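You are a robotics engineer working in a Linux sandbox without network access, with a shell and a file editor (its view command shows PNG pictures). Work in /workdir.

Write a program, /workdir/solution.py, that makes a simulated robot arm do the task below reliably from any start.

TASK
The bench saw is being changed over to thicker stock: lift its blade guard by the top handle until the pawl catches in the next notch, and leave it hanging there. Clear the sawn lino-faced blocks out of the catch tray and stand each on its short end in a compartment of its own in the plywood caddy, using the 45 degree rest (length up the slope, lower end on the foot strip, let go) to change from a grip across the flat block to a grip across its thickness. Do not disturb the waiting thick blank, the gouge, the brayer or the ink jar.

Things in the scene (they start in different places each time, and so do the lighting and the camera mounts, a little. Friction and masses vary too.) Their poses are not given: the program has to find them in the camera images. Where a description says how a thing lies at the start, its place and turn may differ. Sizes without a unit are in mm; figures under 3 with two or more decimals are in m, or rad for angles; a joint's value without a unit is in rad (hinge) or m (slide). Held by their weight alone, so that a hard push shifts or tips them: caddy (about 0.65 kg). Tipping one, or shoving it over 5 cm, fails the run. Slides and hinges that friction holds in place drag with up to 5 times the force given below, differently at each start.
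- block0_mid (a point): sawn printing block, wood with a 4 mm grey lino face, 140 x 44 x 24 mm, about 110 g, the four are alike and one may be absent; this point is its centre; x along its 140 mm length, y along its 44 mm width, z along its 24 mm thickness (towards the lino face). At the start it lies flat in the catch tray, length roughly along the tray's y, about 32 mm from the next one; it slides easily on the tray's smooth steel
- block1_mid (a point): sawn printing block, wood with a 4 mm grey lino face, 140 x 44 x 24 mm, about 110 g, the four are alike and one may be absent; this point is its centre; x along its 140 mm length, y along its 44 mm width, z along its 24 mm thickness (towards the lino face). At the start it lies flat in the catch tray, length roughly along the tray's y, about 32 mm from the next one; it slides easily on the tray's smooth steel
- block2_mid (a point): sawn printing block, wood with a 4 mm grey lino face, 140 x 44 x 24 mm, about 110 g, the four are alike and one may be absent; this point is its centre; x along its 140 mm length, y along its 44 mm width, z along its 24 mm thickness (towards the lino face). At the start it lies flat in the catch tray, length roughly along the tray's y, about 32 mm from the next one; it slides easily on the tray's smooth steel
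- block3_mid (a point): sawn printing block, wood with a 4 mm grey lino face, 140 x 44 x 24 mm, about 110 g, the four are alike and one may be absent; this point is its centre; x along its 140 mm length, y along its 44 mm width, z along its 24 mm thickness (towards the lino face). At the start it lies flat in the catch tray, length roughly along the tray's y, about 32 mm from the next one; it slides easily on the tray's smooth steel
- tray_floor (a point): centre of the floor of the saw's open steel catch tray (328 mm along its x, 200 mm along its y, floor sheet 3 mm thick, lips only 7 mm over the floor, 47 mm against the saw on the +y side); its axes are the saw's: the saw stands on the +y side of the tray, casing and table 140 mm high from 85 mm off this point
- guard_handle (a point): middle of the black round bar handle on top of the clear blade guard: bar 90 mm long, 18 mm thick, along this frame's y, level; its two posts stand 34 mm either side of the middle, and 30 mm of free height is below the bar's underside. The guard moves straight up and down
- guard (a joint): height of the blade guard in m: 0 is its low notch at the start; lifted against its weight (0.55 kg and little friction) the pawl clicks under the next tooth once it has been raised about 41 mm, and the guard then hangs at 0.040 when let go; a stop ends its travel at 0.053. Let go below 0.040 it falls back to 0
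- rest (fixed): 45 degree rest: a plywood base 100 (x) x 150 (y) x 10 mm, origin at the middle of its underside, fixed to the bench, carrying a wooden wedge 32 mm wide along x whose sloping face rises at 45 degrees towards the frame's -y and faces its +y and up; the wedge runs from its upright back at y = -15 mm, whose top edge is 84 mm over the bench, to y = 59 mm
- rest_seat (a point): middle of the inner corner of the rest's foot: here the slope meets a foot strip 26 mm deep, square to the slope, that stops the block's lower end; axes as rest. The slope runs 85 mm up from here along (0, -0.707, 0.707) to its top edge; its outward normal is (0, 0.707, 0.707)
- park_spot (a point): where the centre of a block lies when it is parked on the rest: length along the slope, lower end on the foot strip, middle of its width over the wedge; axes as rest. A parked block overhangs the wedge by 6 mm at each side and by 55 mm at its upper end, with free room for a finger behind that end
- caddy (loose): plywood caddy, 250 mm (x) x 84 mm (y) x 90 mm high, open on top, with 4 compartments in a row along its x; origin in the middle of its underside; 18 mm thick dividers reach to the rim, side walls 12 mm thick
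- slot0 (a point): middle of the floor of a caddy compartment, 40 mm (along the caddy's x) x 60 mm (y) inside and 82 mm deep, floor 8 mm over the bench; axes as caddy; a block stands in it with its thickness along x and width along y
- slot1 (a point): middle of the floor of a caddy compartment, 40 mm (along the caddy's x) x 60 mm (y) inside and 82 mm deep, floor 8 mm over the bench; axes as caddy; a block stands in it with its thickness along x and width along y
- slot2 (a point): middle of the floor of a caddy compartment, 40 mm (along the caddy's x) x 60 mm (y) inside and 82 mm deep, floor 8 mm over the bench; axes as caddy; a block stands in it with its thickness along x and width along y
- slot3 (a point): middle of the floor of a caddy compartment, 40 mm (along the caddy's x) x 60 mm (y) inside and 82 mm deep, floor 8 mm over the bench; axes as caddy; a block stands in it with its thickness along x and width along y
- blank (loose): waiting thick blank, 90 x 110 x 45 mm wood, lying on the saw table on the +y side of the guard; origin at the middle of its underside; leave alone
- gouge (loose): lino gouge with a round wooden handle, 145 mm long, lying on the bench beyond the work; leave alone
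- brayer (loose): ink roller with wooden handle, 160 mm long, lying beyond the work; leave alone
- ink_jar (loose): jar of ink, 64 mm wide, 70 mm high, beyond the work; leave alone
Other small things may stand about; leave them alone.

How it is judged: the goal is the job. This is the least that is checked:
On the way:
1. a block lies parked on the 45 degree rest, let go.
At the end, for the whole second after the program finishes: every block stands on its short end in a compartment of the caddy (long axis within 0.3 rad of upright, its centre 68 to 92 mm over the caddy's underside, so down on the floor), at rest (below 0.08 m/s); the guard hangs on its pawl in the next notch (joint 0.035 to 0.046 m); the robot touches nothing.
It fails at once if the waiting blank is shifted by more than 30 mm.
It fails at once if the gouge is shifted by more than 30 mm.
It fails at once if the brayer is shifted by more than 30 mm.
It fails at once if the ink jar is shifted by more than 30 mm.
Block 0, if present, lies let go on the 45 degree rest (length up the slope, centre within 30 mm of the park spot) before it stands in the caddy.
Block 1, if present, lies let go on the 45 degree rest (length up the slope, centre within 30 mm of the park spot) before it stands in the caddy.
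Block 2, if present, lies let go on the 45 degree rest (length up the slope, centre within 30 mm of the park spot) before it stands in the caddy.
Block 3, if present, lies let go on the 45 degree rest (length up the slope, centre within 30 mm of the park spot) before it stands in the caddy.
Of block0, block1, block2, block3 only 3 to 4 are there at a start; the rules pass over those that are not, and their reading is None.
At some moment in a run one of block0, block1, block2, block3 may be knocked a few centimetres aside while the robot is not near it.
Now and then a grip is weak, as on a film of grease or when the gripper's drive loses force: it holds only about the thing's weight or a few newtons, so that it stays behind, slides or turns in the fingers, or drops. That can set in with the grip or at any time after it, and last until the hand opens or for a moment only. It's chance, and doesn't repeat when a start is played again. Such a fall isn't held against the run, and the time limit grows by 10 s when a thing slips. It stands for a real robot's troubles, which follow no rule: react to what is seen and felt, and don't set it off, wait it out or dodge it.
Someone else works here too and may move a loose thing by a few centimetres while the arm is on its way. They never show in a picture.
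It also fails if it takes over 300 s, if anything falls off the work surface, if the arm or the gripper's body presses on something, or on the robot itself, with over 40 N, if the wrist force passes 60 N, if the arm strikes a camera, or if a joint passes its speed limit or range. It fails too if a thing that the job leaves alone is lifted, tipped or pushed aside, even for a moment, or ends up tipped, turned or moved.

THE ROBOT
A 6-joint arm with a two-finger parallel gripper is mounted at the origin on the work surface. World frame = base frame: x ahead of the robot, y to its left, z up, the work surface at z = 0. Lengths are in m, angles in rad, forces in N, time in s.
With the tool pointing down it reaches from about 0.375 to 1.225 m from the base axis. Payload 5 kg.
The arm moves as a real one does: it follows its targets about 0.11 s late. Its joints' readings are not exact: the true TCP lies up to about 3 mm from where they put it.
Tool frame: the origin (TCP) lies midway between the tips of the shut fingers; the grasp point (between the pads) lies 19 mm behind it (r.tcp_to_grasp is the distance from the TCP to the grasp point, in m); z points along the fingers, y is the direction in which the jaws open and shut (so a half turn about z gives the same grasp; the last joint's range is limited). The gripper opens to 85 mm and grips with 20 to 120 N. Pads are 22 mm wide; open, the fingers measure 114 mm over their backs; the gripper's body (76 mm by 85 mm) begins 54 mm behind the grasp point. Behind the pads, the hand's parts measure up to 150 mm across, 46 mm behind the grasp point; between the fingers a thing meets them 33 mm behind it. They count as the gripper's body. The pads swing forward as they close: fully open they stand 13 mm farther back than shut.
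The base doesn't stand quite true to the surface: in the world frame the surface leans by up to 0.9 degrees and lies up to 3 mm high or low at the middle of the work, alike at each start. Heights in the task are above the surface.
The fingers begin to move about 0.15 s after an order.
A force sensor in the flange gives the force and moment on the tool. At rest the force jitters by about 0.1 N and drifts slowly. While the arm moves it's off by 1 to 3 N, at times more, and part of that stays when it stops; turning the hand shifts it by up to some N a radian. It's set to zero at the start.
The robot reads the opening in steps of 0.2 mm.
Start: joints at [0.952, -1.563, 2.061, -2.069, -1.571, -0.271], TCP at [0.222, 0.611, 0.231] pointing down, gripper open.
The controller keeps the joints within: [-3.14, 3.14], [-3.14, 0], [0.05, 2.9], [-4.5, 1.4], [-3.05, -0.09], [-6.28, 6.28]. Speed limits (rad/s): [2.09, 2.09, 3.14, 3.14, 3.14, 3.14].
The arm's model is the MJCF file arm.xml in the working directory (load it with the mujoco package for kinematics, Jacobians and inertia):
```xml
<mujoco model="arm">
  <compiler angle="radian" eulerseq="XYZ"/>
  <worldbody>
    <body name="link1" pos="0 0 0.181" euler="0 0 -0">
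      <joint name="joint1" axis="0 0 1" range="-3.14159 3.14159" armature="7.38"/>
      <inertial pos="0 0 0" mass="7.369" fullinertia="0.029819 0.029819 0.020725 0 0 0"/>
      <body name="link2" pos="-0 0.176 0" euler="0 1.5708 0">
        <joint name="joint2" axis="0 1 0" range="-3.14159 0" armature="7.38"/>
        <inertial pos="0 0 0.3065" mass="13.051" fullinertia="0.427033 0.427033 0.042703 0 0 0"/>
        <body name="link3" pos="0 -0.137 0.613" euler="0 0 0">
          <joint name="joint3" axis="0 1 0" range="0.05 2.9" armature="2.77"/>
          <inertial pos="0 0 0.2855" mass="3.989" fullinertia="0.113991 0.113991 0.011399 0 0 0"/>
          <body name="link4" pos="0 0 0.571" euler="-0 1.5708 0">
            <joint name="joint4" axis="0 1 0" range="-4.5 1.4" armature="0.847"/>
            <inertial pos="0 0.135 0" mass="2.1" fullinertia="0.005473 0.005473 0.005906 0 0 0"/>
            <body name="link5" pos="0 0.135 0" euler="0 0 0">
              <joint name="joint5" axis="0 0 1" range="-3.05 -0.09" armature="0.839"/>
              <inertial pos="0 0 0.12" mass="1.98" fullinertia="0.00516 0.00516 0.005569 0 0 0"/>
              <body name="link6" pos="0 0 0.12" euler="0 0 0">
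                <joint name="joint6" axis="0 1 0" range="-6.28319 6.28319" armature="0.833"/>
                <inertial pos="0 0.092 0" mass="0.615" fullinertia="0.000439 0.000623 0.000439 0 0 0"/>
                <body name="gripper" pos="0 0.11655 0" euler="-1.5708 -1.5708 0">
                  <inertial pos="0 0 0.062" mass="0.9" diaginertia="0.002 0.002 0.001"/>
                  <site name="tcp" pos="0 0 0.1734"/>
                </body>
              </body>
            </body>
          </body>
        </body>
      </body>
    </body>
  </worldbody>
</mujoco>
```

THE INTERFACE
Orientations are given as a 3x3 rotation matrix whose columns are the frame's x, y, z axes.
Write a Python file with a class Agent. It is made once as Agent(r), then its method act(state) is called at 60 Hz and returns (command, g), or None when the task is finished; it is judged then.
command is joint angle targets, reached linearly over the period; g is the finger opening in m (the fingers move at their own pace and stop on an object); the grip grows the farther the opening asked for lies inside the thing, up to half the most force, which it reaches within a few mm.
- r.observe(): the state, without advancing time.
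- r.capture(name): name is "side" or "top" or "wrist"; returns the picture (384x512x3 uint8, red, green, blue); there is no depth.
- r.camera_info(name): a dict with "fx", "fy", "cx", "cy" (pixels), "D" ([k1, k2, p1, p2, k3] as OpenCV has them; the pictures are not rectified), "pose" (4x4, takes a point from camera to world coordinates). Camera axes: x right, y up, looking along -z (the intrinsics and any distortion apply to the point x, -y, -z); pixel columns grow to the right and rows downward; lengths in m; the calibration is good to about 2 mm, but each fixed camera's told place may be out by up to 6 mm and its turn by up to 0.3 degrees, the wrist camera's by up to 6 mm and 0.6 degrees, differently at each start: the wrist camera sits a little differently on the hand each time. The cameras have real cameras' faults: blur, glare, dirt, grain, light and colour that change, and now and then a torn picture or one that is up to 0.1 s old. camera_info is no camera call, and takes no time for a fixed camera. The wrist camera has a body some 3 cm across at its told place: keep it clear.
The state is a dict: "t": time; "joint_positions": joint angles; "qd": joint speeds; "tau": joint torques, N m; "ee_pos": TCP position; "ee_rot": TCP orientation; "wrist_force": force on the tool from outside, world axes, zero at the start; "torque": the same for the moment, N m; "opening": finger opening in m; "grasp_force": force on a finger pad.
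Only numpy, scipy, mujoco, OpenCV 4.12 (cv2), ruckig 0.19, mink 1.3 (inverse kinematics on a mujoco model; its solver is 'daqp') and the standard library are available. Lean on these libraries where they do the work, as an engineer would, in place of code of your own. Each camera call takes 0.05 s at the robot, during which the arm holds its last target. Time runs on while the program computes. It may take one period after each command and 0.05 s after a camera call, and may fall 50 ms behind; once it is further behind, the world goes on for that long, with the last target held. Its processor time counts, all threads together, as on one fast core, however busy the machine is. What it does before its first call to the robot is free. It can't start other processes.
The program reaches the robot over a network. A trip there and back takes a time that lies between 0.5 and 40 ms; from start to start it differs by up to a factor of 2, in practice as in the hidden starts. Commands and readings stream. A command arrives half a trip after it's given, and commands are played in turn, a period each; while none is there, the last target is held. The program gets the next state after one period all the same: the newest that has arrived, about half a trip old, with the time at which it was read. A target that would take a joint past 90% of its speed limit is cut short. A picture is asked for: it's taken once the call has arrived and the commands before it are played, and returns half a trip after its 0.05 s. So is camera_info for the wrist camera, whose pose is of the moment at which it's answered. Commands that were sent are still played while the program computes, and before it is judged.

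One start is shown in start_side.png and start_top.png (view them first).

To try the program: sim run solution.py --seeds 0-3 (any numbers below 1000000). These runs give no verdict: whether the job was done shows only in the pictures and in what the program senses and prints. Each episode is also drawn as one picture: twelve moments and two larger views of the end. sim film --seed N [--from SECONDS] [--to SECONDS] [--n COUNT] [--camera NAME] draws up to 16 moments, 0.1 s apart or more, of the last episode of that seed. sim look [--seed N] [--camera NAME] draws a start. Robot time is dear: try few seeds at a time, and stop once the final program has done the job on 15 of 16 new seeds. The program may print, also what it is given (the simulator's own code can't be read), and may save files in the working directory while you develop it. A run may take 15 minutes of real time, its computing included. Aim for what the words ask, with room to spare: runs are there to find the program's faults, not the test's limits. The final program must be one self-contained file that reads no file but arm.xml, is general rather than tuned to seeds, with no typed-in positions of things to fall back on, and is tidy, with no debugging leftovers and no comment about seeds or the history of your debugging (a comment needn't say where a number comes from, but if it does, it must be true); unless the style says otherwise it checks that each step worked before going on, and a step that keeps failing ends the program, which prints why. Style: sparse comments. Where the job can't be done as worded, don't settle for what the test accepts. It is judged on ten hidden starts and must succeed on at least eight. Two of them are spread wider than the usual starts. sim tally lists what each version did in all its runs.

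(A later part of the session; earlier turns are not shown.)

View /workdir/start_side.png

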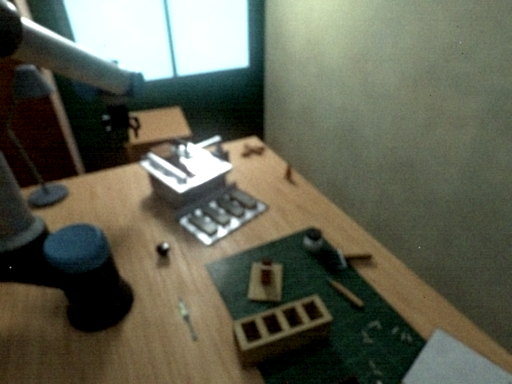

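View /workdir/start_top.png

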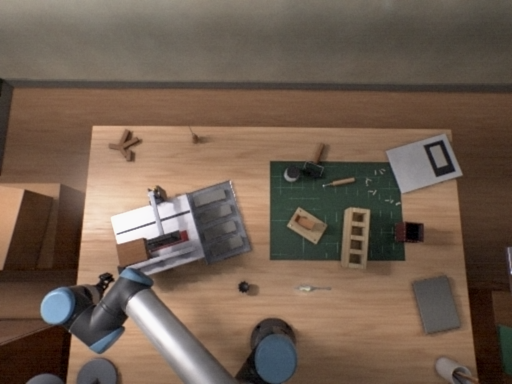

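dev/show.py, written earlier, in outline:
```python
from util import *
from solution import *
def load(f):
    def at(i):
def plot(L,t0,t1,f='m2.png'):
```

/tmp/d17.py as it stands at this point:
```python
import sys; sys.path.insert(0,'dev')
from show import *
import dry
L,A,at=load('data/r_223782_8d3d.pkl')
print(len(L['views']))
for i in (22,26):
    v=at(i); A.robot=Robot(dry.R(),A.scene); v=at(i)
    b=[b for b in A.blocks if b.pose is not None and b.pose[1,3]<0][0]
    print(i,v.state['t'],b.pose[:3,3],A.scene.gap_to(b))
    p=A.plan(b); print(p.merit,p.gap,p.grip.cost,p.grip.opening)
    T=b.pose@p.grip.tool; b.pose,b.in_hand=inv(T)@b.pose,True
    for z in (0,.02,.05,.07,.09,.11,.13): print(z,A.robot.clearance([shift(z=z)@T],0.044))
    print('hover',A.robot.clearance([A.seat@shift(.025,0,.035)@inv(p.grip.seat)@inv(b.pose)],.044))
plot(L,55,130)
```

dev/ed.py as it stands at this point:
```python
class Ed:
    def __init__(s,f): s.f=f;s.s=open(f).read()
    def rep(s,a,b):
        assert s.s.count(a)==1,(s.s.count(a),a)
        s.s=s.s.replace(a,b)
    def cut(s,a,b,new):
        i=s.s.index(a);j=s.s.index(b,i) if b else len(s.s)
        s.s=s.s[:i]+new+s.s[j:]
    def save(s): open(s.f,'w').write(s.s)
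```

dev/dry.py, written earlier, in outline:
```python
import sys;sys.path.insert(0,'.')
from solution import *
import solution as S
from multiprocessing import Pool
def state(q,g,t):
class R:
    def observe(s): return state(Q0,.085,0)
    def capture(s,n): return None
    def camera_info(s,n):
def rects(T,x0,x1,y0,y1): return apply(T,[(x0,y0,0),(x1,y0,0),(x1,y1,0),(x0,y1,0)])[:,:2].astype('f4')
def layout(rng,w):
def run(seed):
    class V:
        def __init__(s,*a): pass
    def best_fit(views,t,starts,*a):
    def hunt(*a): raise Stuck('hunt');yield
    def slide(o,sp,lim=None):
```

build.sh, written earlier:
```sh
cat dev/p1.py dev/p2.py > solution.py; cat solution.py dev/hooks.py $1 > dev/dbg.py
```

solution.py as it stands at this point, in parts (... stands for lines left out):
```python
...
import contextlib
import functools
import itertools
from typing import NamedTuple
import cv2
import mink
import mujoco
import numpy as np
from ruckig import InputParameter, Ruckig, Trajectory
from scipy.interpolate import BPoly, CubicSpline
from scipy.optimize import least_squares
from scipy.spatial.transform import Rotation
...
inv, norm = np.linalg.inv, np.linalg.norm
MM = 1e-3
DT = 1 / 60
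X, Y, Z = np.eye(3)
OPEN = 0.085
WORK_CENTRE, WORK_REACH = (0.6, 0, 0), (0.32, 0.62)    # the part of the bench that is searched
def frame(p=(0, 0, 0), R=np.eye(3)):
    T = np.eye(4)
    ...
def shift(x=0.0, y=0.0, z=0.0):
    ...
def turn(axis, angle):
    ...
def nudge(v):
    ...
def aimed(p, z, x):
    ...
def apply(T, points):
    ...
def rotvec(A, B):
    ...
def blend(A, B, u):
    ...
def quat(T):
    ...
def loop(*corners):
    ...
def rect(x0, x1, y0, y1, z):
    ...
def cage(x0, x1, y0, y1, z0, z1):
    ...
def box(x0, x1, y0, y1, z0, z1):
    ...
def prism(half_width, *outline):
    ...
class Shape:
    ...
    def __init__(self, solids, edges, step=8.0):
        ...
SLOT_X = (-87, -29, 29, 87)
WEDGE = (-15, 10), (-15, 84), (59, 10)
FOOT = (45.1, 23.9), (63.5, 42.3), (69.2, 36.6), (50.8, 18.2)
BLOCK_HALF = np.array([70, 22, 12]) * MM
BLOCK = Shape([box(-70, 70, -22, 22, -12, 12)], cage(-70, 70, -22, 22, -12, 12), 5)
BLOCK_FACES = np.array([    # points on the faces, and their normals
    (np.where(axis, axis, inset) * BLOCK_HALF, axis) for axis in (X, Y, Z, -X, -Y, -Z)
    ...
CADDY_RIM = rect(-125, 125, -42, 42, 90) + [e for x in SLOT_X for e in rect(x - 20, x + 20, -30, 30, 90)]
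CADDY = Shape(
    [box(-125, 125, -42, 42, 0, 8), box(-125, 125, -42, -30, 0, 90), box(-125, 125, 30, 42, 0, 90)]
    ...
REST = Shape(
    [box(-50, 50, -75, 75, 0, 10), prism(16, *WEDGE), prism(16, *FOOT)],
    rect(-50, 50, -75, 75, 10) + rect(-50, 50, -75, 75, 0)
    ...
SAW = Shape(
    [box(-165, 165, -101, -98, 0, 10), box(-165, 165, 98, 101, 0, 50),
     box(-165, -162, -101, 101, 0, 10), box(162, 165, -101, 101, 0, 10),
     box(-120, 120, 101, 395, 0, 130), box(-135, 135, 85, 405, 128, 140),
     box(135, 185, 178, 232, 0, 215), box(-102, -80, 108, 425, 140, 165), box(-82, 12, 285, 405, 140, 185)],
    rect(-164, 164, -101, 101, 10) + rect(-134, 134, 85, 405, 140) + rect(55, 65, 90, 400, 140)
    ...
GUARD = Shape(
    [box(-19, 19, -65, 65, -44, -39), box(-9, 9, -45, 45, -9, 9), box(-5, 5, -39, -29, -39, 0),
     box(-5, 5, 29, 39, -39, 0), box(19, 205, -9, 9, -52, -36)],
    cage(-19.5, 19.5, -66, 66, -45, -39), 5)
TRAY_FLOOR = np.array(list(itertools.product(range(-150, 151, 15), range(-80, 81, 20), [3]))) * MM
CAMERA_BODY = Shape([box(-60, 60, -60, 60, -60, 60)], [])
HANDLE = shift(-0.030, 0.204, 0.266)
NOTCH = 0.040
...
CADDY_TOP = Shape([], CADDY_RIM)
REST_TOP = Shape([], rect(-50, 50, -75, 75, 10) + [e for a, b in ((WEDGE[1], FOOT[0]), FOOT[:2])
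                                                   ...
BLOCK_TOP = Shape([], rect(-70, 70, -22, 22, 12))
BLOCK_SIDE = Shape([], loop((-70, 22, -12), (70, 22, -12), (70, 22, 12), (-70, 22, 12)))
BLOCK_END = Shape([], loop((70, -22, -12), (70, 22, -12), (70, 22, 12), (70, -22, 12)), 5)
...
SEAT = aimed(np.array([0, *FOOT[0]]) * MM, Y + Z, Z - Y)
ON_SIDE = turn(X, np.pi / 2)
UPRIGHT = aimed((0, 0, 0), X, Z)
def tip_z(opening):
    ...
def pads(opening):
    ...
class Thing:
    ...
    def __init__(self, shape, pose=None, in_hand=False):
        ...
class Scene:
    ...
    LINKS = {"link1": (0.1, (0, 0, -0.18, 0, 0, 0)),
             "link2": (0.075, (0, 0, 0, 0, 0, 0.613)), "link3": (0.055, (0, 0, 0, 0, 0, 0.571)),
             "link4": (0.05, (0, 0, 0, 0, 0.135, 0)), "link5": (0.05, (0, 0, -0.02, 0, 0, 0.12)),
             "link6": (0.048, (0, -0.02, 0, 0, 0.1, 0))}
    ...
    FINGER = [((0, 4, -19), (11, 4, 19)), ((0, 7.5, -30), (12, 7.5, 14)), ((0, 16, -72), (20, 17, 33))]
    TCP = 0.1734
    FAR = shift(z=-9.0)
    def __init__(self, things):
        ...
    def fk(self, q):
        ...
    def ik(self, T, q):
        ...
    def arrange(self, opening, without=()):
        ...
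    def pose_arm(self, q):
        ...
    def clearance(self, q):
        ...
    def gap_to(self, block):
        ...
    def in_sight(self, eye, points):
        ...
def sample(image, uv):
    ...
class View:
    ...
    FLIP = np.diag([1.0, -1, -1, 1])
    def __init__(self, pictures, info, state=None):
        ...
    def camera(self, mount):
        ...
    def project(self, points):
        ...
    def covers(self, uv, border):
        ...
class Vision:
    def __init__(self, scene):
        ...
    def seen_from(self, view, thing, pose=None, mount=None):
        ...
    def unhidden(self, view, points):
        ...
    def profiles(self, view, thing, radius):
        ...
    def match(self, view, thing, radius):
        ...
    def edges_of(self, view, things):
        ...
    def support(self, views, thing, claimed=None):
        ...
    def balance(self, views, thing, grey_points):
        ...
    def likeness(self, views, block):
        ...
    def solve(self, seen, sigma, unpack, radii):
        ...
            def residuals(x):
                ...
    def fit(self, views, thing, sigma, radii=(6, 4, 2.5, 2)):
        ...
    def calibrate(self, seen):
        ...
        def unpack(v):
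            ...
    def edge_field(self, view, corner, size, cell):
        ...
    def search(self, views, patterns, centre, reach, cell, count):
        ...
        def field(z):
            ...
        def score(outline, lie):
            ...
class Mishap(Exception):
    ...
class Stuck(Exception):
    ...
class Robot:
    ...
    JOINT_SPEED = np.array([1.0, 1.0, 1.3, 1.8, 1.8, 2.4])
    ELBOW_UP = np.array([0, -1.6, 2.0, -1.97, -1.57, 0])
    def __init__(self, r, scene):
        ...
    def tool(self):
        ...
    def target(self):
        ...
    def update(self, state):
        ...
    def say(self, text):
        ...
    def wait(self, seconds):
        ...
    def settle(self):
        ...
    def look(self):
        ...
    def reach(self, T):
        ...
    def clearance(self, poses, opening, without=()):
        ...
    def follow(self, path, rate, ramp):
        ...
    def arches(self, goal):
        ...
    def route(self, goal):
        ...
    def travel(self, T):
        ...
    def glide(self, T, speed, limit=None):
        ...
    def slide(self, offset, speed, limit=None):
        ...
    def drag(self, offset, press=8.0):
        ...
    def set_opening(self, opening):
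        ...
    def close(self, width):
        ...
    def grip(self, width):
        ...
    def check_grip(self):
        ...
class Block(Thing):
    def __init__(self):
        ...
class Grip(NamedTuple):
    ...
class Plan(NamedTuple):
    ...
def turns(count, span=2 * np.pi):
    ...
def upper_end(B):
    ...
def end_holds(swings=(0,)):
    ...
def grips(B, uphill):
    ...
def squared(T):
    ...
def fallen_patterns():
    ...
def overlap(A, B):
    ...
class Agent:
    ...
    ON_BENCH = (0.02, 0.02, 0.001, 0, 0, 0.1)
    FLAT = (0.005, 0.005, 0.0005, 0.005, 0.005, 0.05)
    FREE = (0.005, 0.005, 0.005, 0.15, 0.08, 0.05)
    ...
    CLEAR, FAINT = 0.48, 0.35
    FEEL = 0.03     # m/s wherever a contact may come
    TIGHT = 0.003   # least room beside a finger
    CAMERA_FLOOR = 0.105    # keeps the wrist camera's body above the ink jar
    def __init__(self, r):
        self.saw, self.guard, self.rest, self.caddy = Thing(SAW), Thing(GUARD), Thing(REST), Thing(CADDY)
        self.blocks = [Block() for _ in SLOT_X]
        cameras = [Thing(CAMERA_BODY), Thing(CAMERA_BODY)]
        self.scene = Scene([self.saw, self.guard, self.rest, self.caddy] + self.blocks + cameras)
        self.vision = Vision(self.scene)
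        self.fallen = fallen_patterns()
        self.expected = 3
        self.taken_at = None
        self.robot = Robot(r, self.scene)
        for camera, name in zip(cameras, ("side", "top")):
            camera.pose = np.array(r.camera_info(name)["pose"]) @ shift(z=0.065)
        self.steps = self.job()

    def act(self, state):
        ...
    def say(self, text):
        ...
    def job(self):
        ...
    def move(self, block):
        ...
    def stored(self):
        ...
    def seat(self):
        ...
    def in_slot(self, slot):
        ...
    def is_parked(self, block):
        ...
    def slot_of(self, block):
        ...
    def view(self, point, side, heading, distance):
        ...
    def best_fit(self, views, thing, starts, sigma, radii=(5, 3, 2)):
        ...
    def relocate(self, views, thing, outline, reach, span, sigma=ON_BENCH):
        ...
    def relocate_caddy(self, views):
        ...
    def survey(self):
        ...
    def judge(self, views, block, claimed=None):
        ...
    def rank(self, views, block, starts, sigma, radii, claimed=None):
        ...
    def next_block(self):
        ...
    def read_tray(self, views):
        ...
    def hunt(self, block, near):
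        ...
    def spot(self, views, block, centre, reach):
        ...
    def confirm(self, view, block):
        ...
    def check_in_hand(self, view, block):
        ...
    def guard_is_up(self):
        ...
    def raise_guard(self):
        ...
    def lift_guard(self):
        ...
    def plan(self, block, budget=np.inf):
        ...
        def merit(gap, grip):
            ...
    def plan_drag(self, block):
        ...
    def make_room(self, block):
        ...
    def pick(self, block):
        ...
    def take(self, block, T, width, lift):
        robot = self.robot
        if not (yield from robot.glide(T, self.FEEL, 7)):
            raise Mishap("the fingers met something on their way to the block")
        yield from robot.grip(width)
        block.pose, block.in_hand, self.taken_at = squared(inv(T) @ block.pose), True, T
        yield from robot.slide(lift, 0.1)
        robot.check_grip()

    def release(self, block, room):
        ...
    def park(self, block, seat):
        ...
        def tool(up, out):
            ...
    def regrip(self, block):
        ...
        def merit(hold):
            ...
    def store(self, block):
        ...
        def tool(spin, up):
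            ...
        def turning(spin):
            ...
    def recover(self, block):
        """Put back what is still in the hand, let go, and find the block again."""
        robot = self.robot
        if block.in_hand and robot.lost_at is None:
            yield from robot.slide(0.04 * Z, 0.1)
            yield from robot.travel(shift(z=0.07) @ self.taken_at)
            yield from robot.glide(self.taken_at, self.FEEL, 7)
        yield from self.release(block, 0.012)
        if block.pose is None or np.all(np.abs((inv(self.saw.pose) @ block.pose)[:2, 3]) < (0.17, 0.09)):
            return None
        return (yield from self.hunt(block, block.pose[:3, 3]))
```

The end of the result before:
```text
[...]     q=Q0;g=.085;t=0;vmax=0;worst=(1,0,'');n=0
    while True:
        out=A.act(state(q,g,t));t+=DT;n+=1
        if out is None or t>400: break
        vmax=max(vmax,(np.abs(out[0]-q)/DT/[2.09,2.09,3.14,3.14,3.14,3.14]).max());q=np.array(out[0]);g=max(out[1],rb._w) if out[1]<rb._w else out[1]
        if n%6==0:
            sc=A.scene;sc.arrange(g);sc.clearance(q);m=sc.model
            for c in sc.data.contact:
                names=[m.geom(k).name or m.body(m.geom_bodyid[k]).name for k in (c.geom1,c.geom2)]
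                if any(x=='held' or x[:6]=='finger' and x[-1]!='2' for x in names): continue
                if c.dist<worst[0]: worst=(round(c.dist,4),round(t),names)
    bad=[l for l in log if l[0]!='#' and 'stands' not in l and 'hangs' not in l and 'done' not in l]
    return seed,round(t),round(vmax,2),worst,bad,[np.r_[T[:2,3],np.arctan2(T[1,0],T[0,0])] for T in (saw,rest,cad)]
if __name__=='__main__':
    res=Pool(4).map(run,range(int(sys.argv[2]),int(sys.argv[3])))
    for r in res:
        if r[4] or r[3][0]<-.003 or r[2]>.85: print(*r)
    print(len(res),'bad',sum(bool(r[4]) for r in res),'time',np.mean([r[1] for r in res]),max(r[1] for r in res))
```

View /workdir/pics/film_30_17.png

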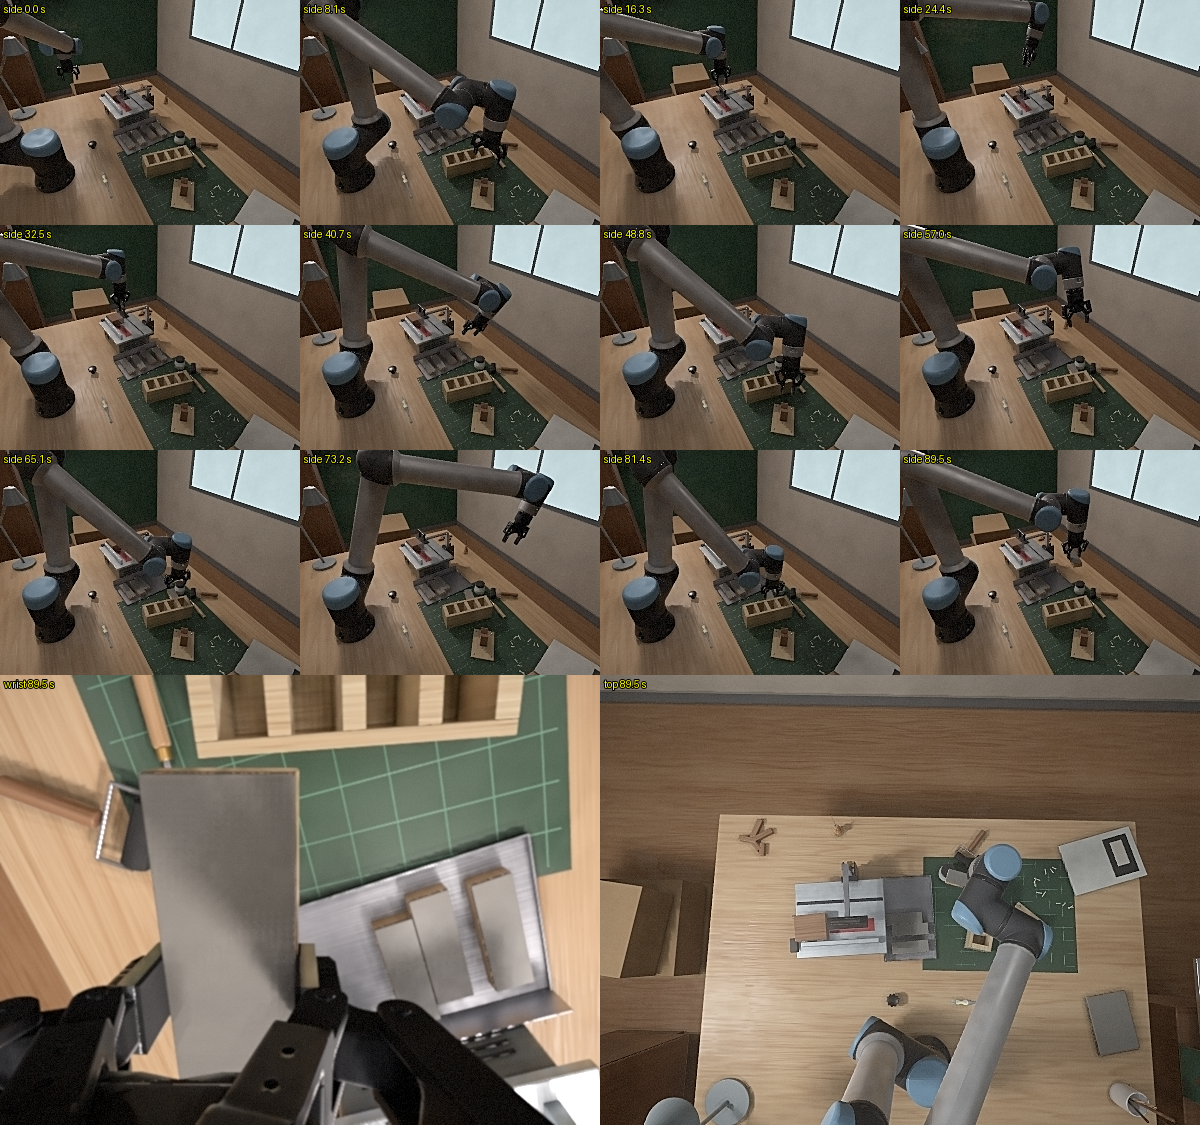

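```bash
cd /workdir/ && cat > /tmp/d17.py <<'E'
import sys; sys.path.insert(0,'dev')
from show import *
L,A,at=load('data/r_223782_8d3d.pkl')
plot(L,64,90)
E
python3 /tmp/d17.py; sim film --seed 17 --from 64 --to 86 --n 12 --camera wrist
```

View /workdir/m2.png

```text
picture: /workdir/pics/part_2_17.png
```

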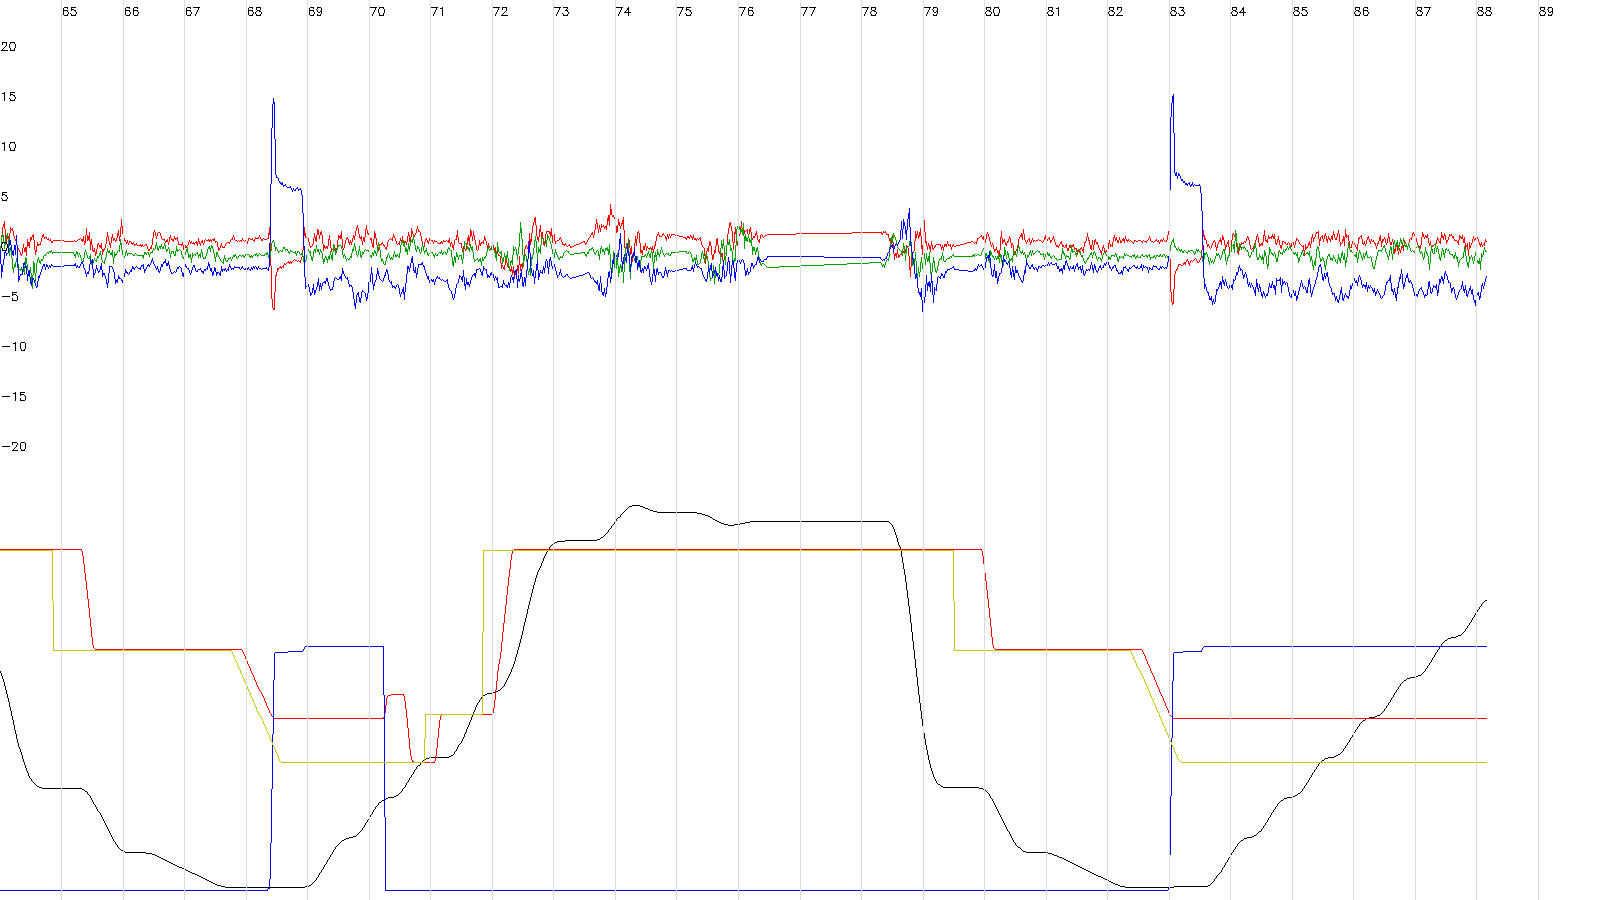

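```bash
cd /workdir/ && cat > /tmp/e.py <<'E'
import sys; sys.path.insert(0,'dev')
from ed import Ed
e=Ed('dev/p2.py')
e.rep("""        block.pose, block.in_hand, self.taken_at = squared(inv(T) @ block.pose), True, T
        yield from robot.slide(lift, 0.1)
""","""        block.pose, block.in_hand = squared(inv(T) @ block.pose), True
        lifted = [shift(*(k * lift)) @ T for k in (1, 1.6, 2.2, 3)]
        self.taken_at, self.lifted_to = T, max(lifted, key=lambda up: min(robot.clearance([up], width), 0.006))
        yield from robot.glide(self.lifted_to, 0.1)
""")
e.rep("""        self.taken_at = None
""","""        self.taken_at = self.lifted_to = None
""")
e.rep("""            yield from robot.travel(shift(z=0.07) @ self.taken_at)
""","""            yield from robot.travel(self.lifted_to)
""")
e.save()
E
python3 /tmp/e.py; sh dev/build.sh dev/drop.py
cat > /tmp/d17.py <<'E'
import sys; sys.path.insert(0,'dev')
from show import *
import dry,time
L,A,at=load('data/r_223782_8d3d.pkl')
for i in (22,26):
    v=at(i); A.robot=rb=Robot(dry.R(),A.scene); v=at(i)
    b=[b for b in A.blocks if b.pose is not None and b.pose[1,3]<0][0]
    p=A.plan(b)
    T=b.pose@p.grip.tool; b.pose,b.in_hand=inv(T)@b.pose,True
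    t=time.process_time()
    up=max([shift(*(k*.05*Z))@T for k in (1,1.6,2.2,3)],key=lambda up:min(rb.clearance([up],.044),.006));print(up[2,3]-T[2,3],time.process_time()-t)
    rb.q=rb.reach(up);rb.width=.044
    H=A.seat@shift(.025,0,.035)@inv(p.grip.seat)@inv(b.pose)
    print(rb.route(rb.reach(H)) is not None); rb.q=rb.reach(H); print(rb.route(rb.reach(up)) is not None)
E
python3 /tmp/d17.py; export OMP_NUM_THREADS=1; python3 dev/dry.py 1.0 0 16; python3 dev/dry.py 1.6 100 140
```

```text
0.11000000000000001 0.009848809999999819
True
True
0.11000000000000001 0.00504962000000031
True
True
14 137 0.76 (-0.004, 136, ['finger12', 'thing6']) [] [array([0.53 , 0.215, 0.051]), array([ 0.527, -0.178, -0.753]), array([ 0.408, -0.298, -0.361])]
16 bad 0 time 135.875 138
40 bad 0 time 135.75 140
```

```bash
cd /workdir/ && cat > /tmp/e.py <<'E'
import sys; sys.path.insert(0,'dev')
from ed import Ed
e=Ed('dev/p2.py')
e.rep("lifted = [shift(*(k * lift)) @ T for k in","lifted = [shift(*(k * lift)) @ robot.target for k in")
e.save()
E
python3 /tmp/e.py; sh dev/build.sh; OMP_NUM_THREADS=1 python3 dev/dry.py 1.2 200 208; awk 'length>120' solution.py | wc -l; grep -n "#" solution.py; python3 -m pyflakes solution.py 2>&1 | head; md5sum solution.py; cat dev/ends.py; python3 dev/ends.py 14 15 16
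```

View /workdir/m.png

```text
8 bad 0 time 135.125 136
0
26:WORK_CENTRE, WORK_REACH = (0.6, 0, 0), (0.32, 0.62)    # the part of the bench that is searched
29:# ---------------------------------------------------------------- frames
75:# ---------------------------------------------------------------- shapes (mm, in each thing's own frame)
118:BLOCK_FACES = np.array([    # points on the faces, and their normals
131:# The sizes of the saw and its guard that the task leaves out were measured in wrist pictures.
148:# Outlines as they show from above, for the coarse search
156:# The rest's inner corner: x runs up the slope, z along its normal
183:# ---------------------------------------------------------------- scene
191:    # centre and half size of the parts of a finger, from the inner edge of its tip
286:# ---------------------------------------------------------------- vision
536:# ---------------------------------------------------------------- motion
745:# ---------------------------------------------------------------- grips and lies of a block
755:    tool: np.ndarray    # in the block's frame
758:    seat: np.ndarray    # where the rest's inner corner will be, in the block's frame
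831:# ---------------------------------------------------------------- the job
834:    # How far a fit may shift a thing along, and turn it about, its own axes
838:    # Scores needed to believe in a thing: one that is in doubt, and one that was just there
840:    FEEL = 0.03     # m/s wherever a contact may come
841:    TIGHT = 0.003   # least room beside a finger
842:    CAMERA_FLOOR = 0.105    # keeps the wrist camera's body above the ink jar
923:    # ---- looking
980:        # Each look: point, side and heading in the thing's frame, and distance
1146:    # ---- the guard
1182:    # ---- the blocks
fb6ae0712bd4b8c0f3f459f5b4862eaa  solution.py
import sys,glob,os,cv2,numpy as np
rows=[]
for s in sys.argv[1:]:
    f=max(glob.glob(f'pics/film_*_{s}.png'),key=os.path.getmtime);im=cv2.imread(f)
    a=cv2.resize(im[510:675,1000:1200],None,fx=2.4,fy=2.4,interpolation=cv2.INTER_CUBIC)[:390]
    b=cv2.resize(im[815:1010,720:1120],None,fx=2,fy=2,interpolation=cv2.INTER_CUBIC)
    c=cv2.resize(im[675:1125,:600],(520,390))
    r=np.hstack([a,b,c]);cv2.putText(r,s,(5,25),0,.9,(0,255,255),2);rows.append(r)
cv2.imwrite('m.png',np.vstack(rows))
```

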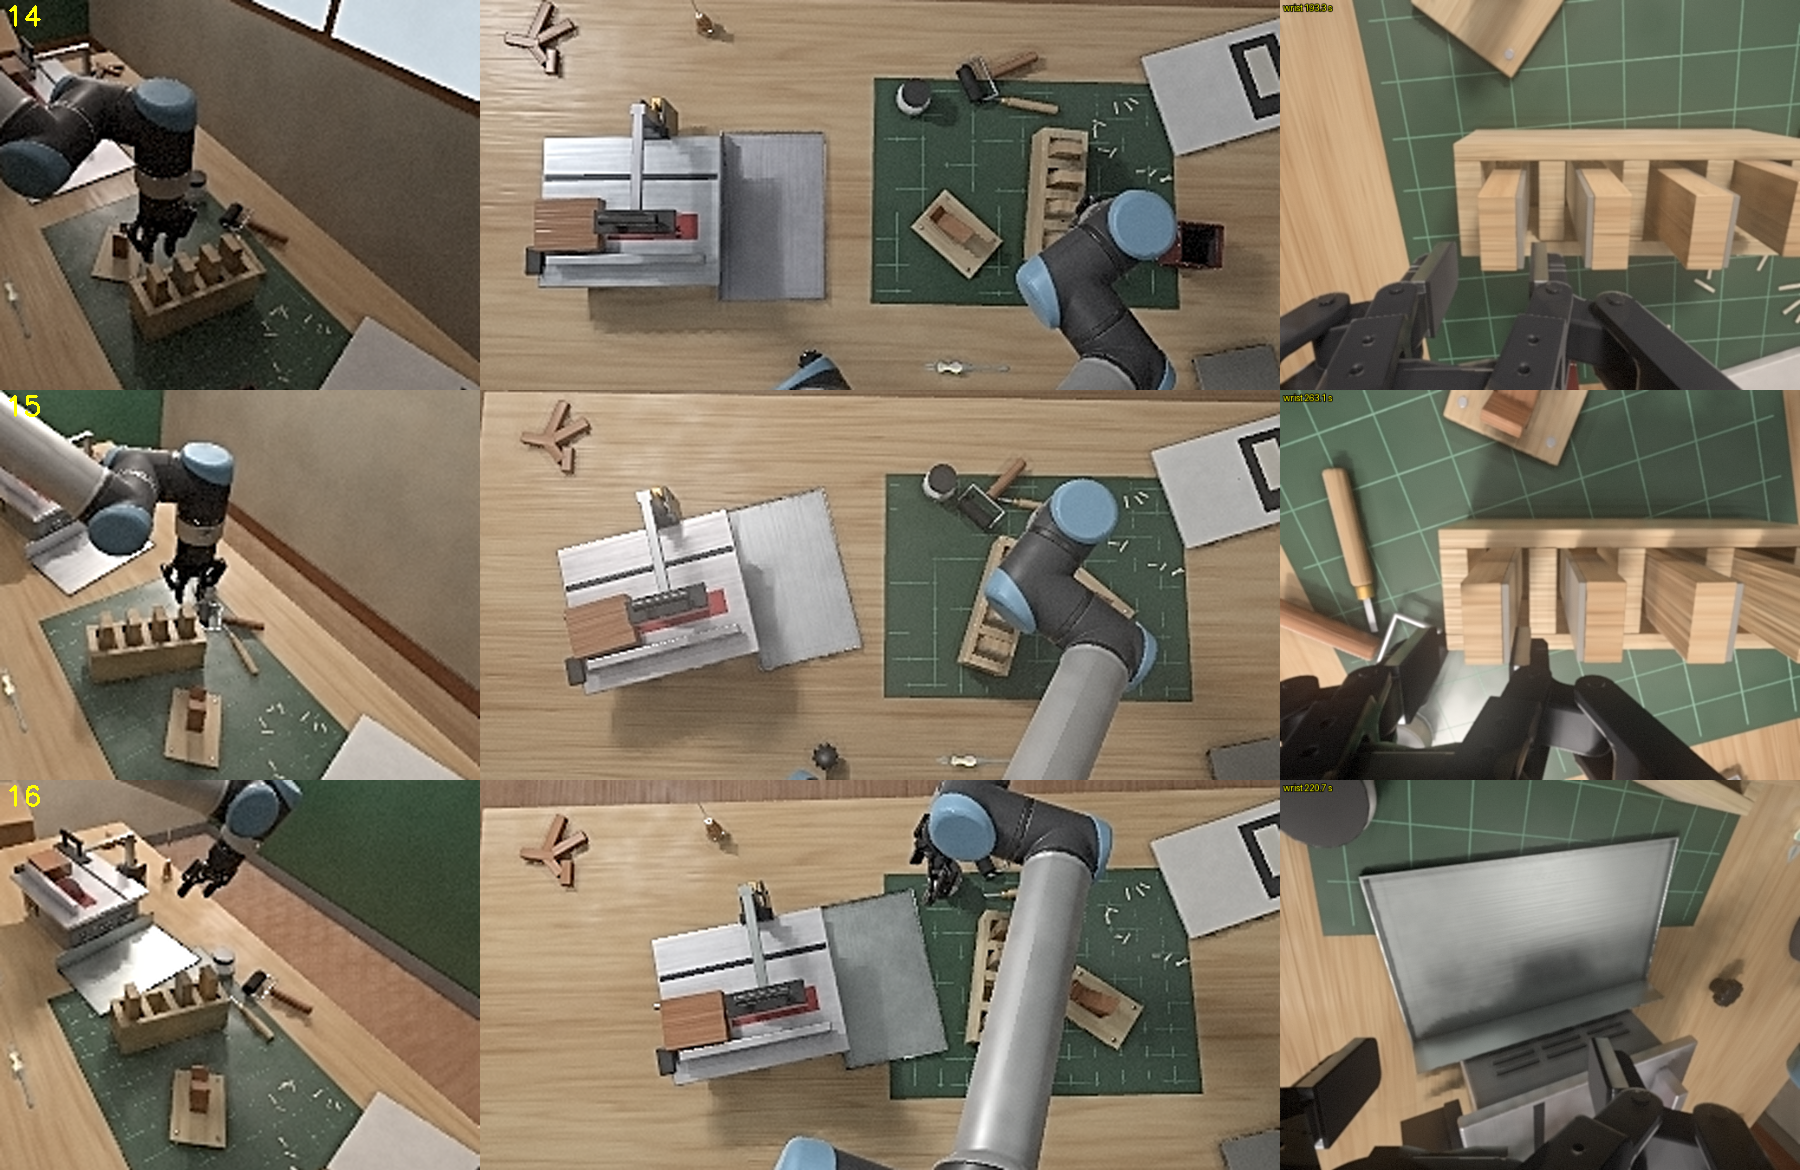

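```bash
cd /workdir/ && sim run solution.py --seeds 104-107 2>&1 | tail -80; python3 dev/ends.py 104 105 106 107
```

View /workdir/m.png

```text
seed 104: ran (181.08 s, 7.27 s of it while the program computed)
  peaks (forces smoothed over 0.04 s; joint_speed as a share of its limit): {'wrist_N': 30.11, 'joint_speed': 0.76}; upsets: ['block0 knocked at 31.0 s']
  printed:
     27.7 s  the guard hangs in the next notch
     62.7 s  a block stands in compartment 0
     97.9 s  a block stands in compartment 3
    109.5 s  recovering: there was no room for the fingers
    144.7 s  a block stands in compartment 1
    179.6 s  a block stands in compartment 2
    179.6 s  done: 4 blocks stand in the caddy
seed 105: ran (137.37 s, 4.78 s of it while the program computed)
  peaks (forces smoothed over 0.04 s; joint_speed as a share of its limit): {'wrist_N': 16.34, 'joint_speed': 0.76}; upsets: ['block2 knocked at 31.1 s', 'caddy was moved 29 mm at 46.3 s']
  printed:
     26.9 s  the guard hangs in the next notch
     61.4 s  a block stands in compartment 3
     96.4 s  a block stands in compartment 0
    131.2 s  a block stands in compartment 2
    135.1 s  done: 3 blocks stand in the caddy
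seed 106: ran (198.16 s, 7.41 s of it while the program computed)
  peaks (forces smoothed over 0.04 s; joint_speed as a share of its limit): {'wrist_N': 20.22, 'joint_speed': 0.76}; upsets: ['block1 knocked at 48.1 s']
  printed:
     27.3 s  the guard hangs in the next notch
     62.1 s  a block stands in compartment 0
     86.2 s  the grip is weak, taking hold again
     98.1 s  a block stands in compartment 1
    109.1 s  recovering: there was no room for the fingers
    124.1 s  recovering: the block met something above the rest
    162.4 s  a block stands in compartment 2
    196.7 s  a block stands in compartment 3
    196.7 s  done: 4 blocks stand in the caddy
seed 107: ran (128.8 s, 5.99 s of it while the program computed)
  peaks (forces smoothed over 0.04 s; joint_speed as a share of its limit): {'wrist_N': 31.01, 'joint_speed': 0.76}; upsets: ['block1 knocked at 54.8 s']
  printed:
     26.3 s  the guard hangs in the next notch
     61.0 s  a block stands in compartment 3
     95.4 s  a block stands in compartment 2
    106.8 s  recovering: there was no room for the fingers
    121.6 s  recovering: the block met something above the rest
    122.3 s  recovering: there is no clear way for the arm
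    122.9 s  recovering: there is no clear way for the arm
    123.6 s  recovering: there is no clear way for the arm
    124.2 s  recovering: there is no clear way for the arm
    124.9 s  recovering: there is no clear way for the arm
    125.5 s  recovering: there is no clear way for the arm
    126.2 s  recovering: there is no clear way for the arm
    126.8 s  recovering: there is no clear way for the arm
    127.5 s  giving up: there is no clear way for the arm
seed 104 drawn, picture: /workdir/pics/film_34_104.png
seed 105 drawn, picture: /workdir/pics/film_34_105.png
seed 106 drawn, picture: /workdir/pics/film_34_106.png
seed 107 drawn, picture: /workdir/pics/film_34_107.png
4 run
```

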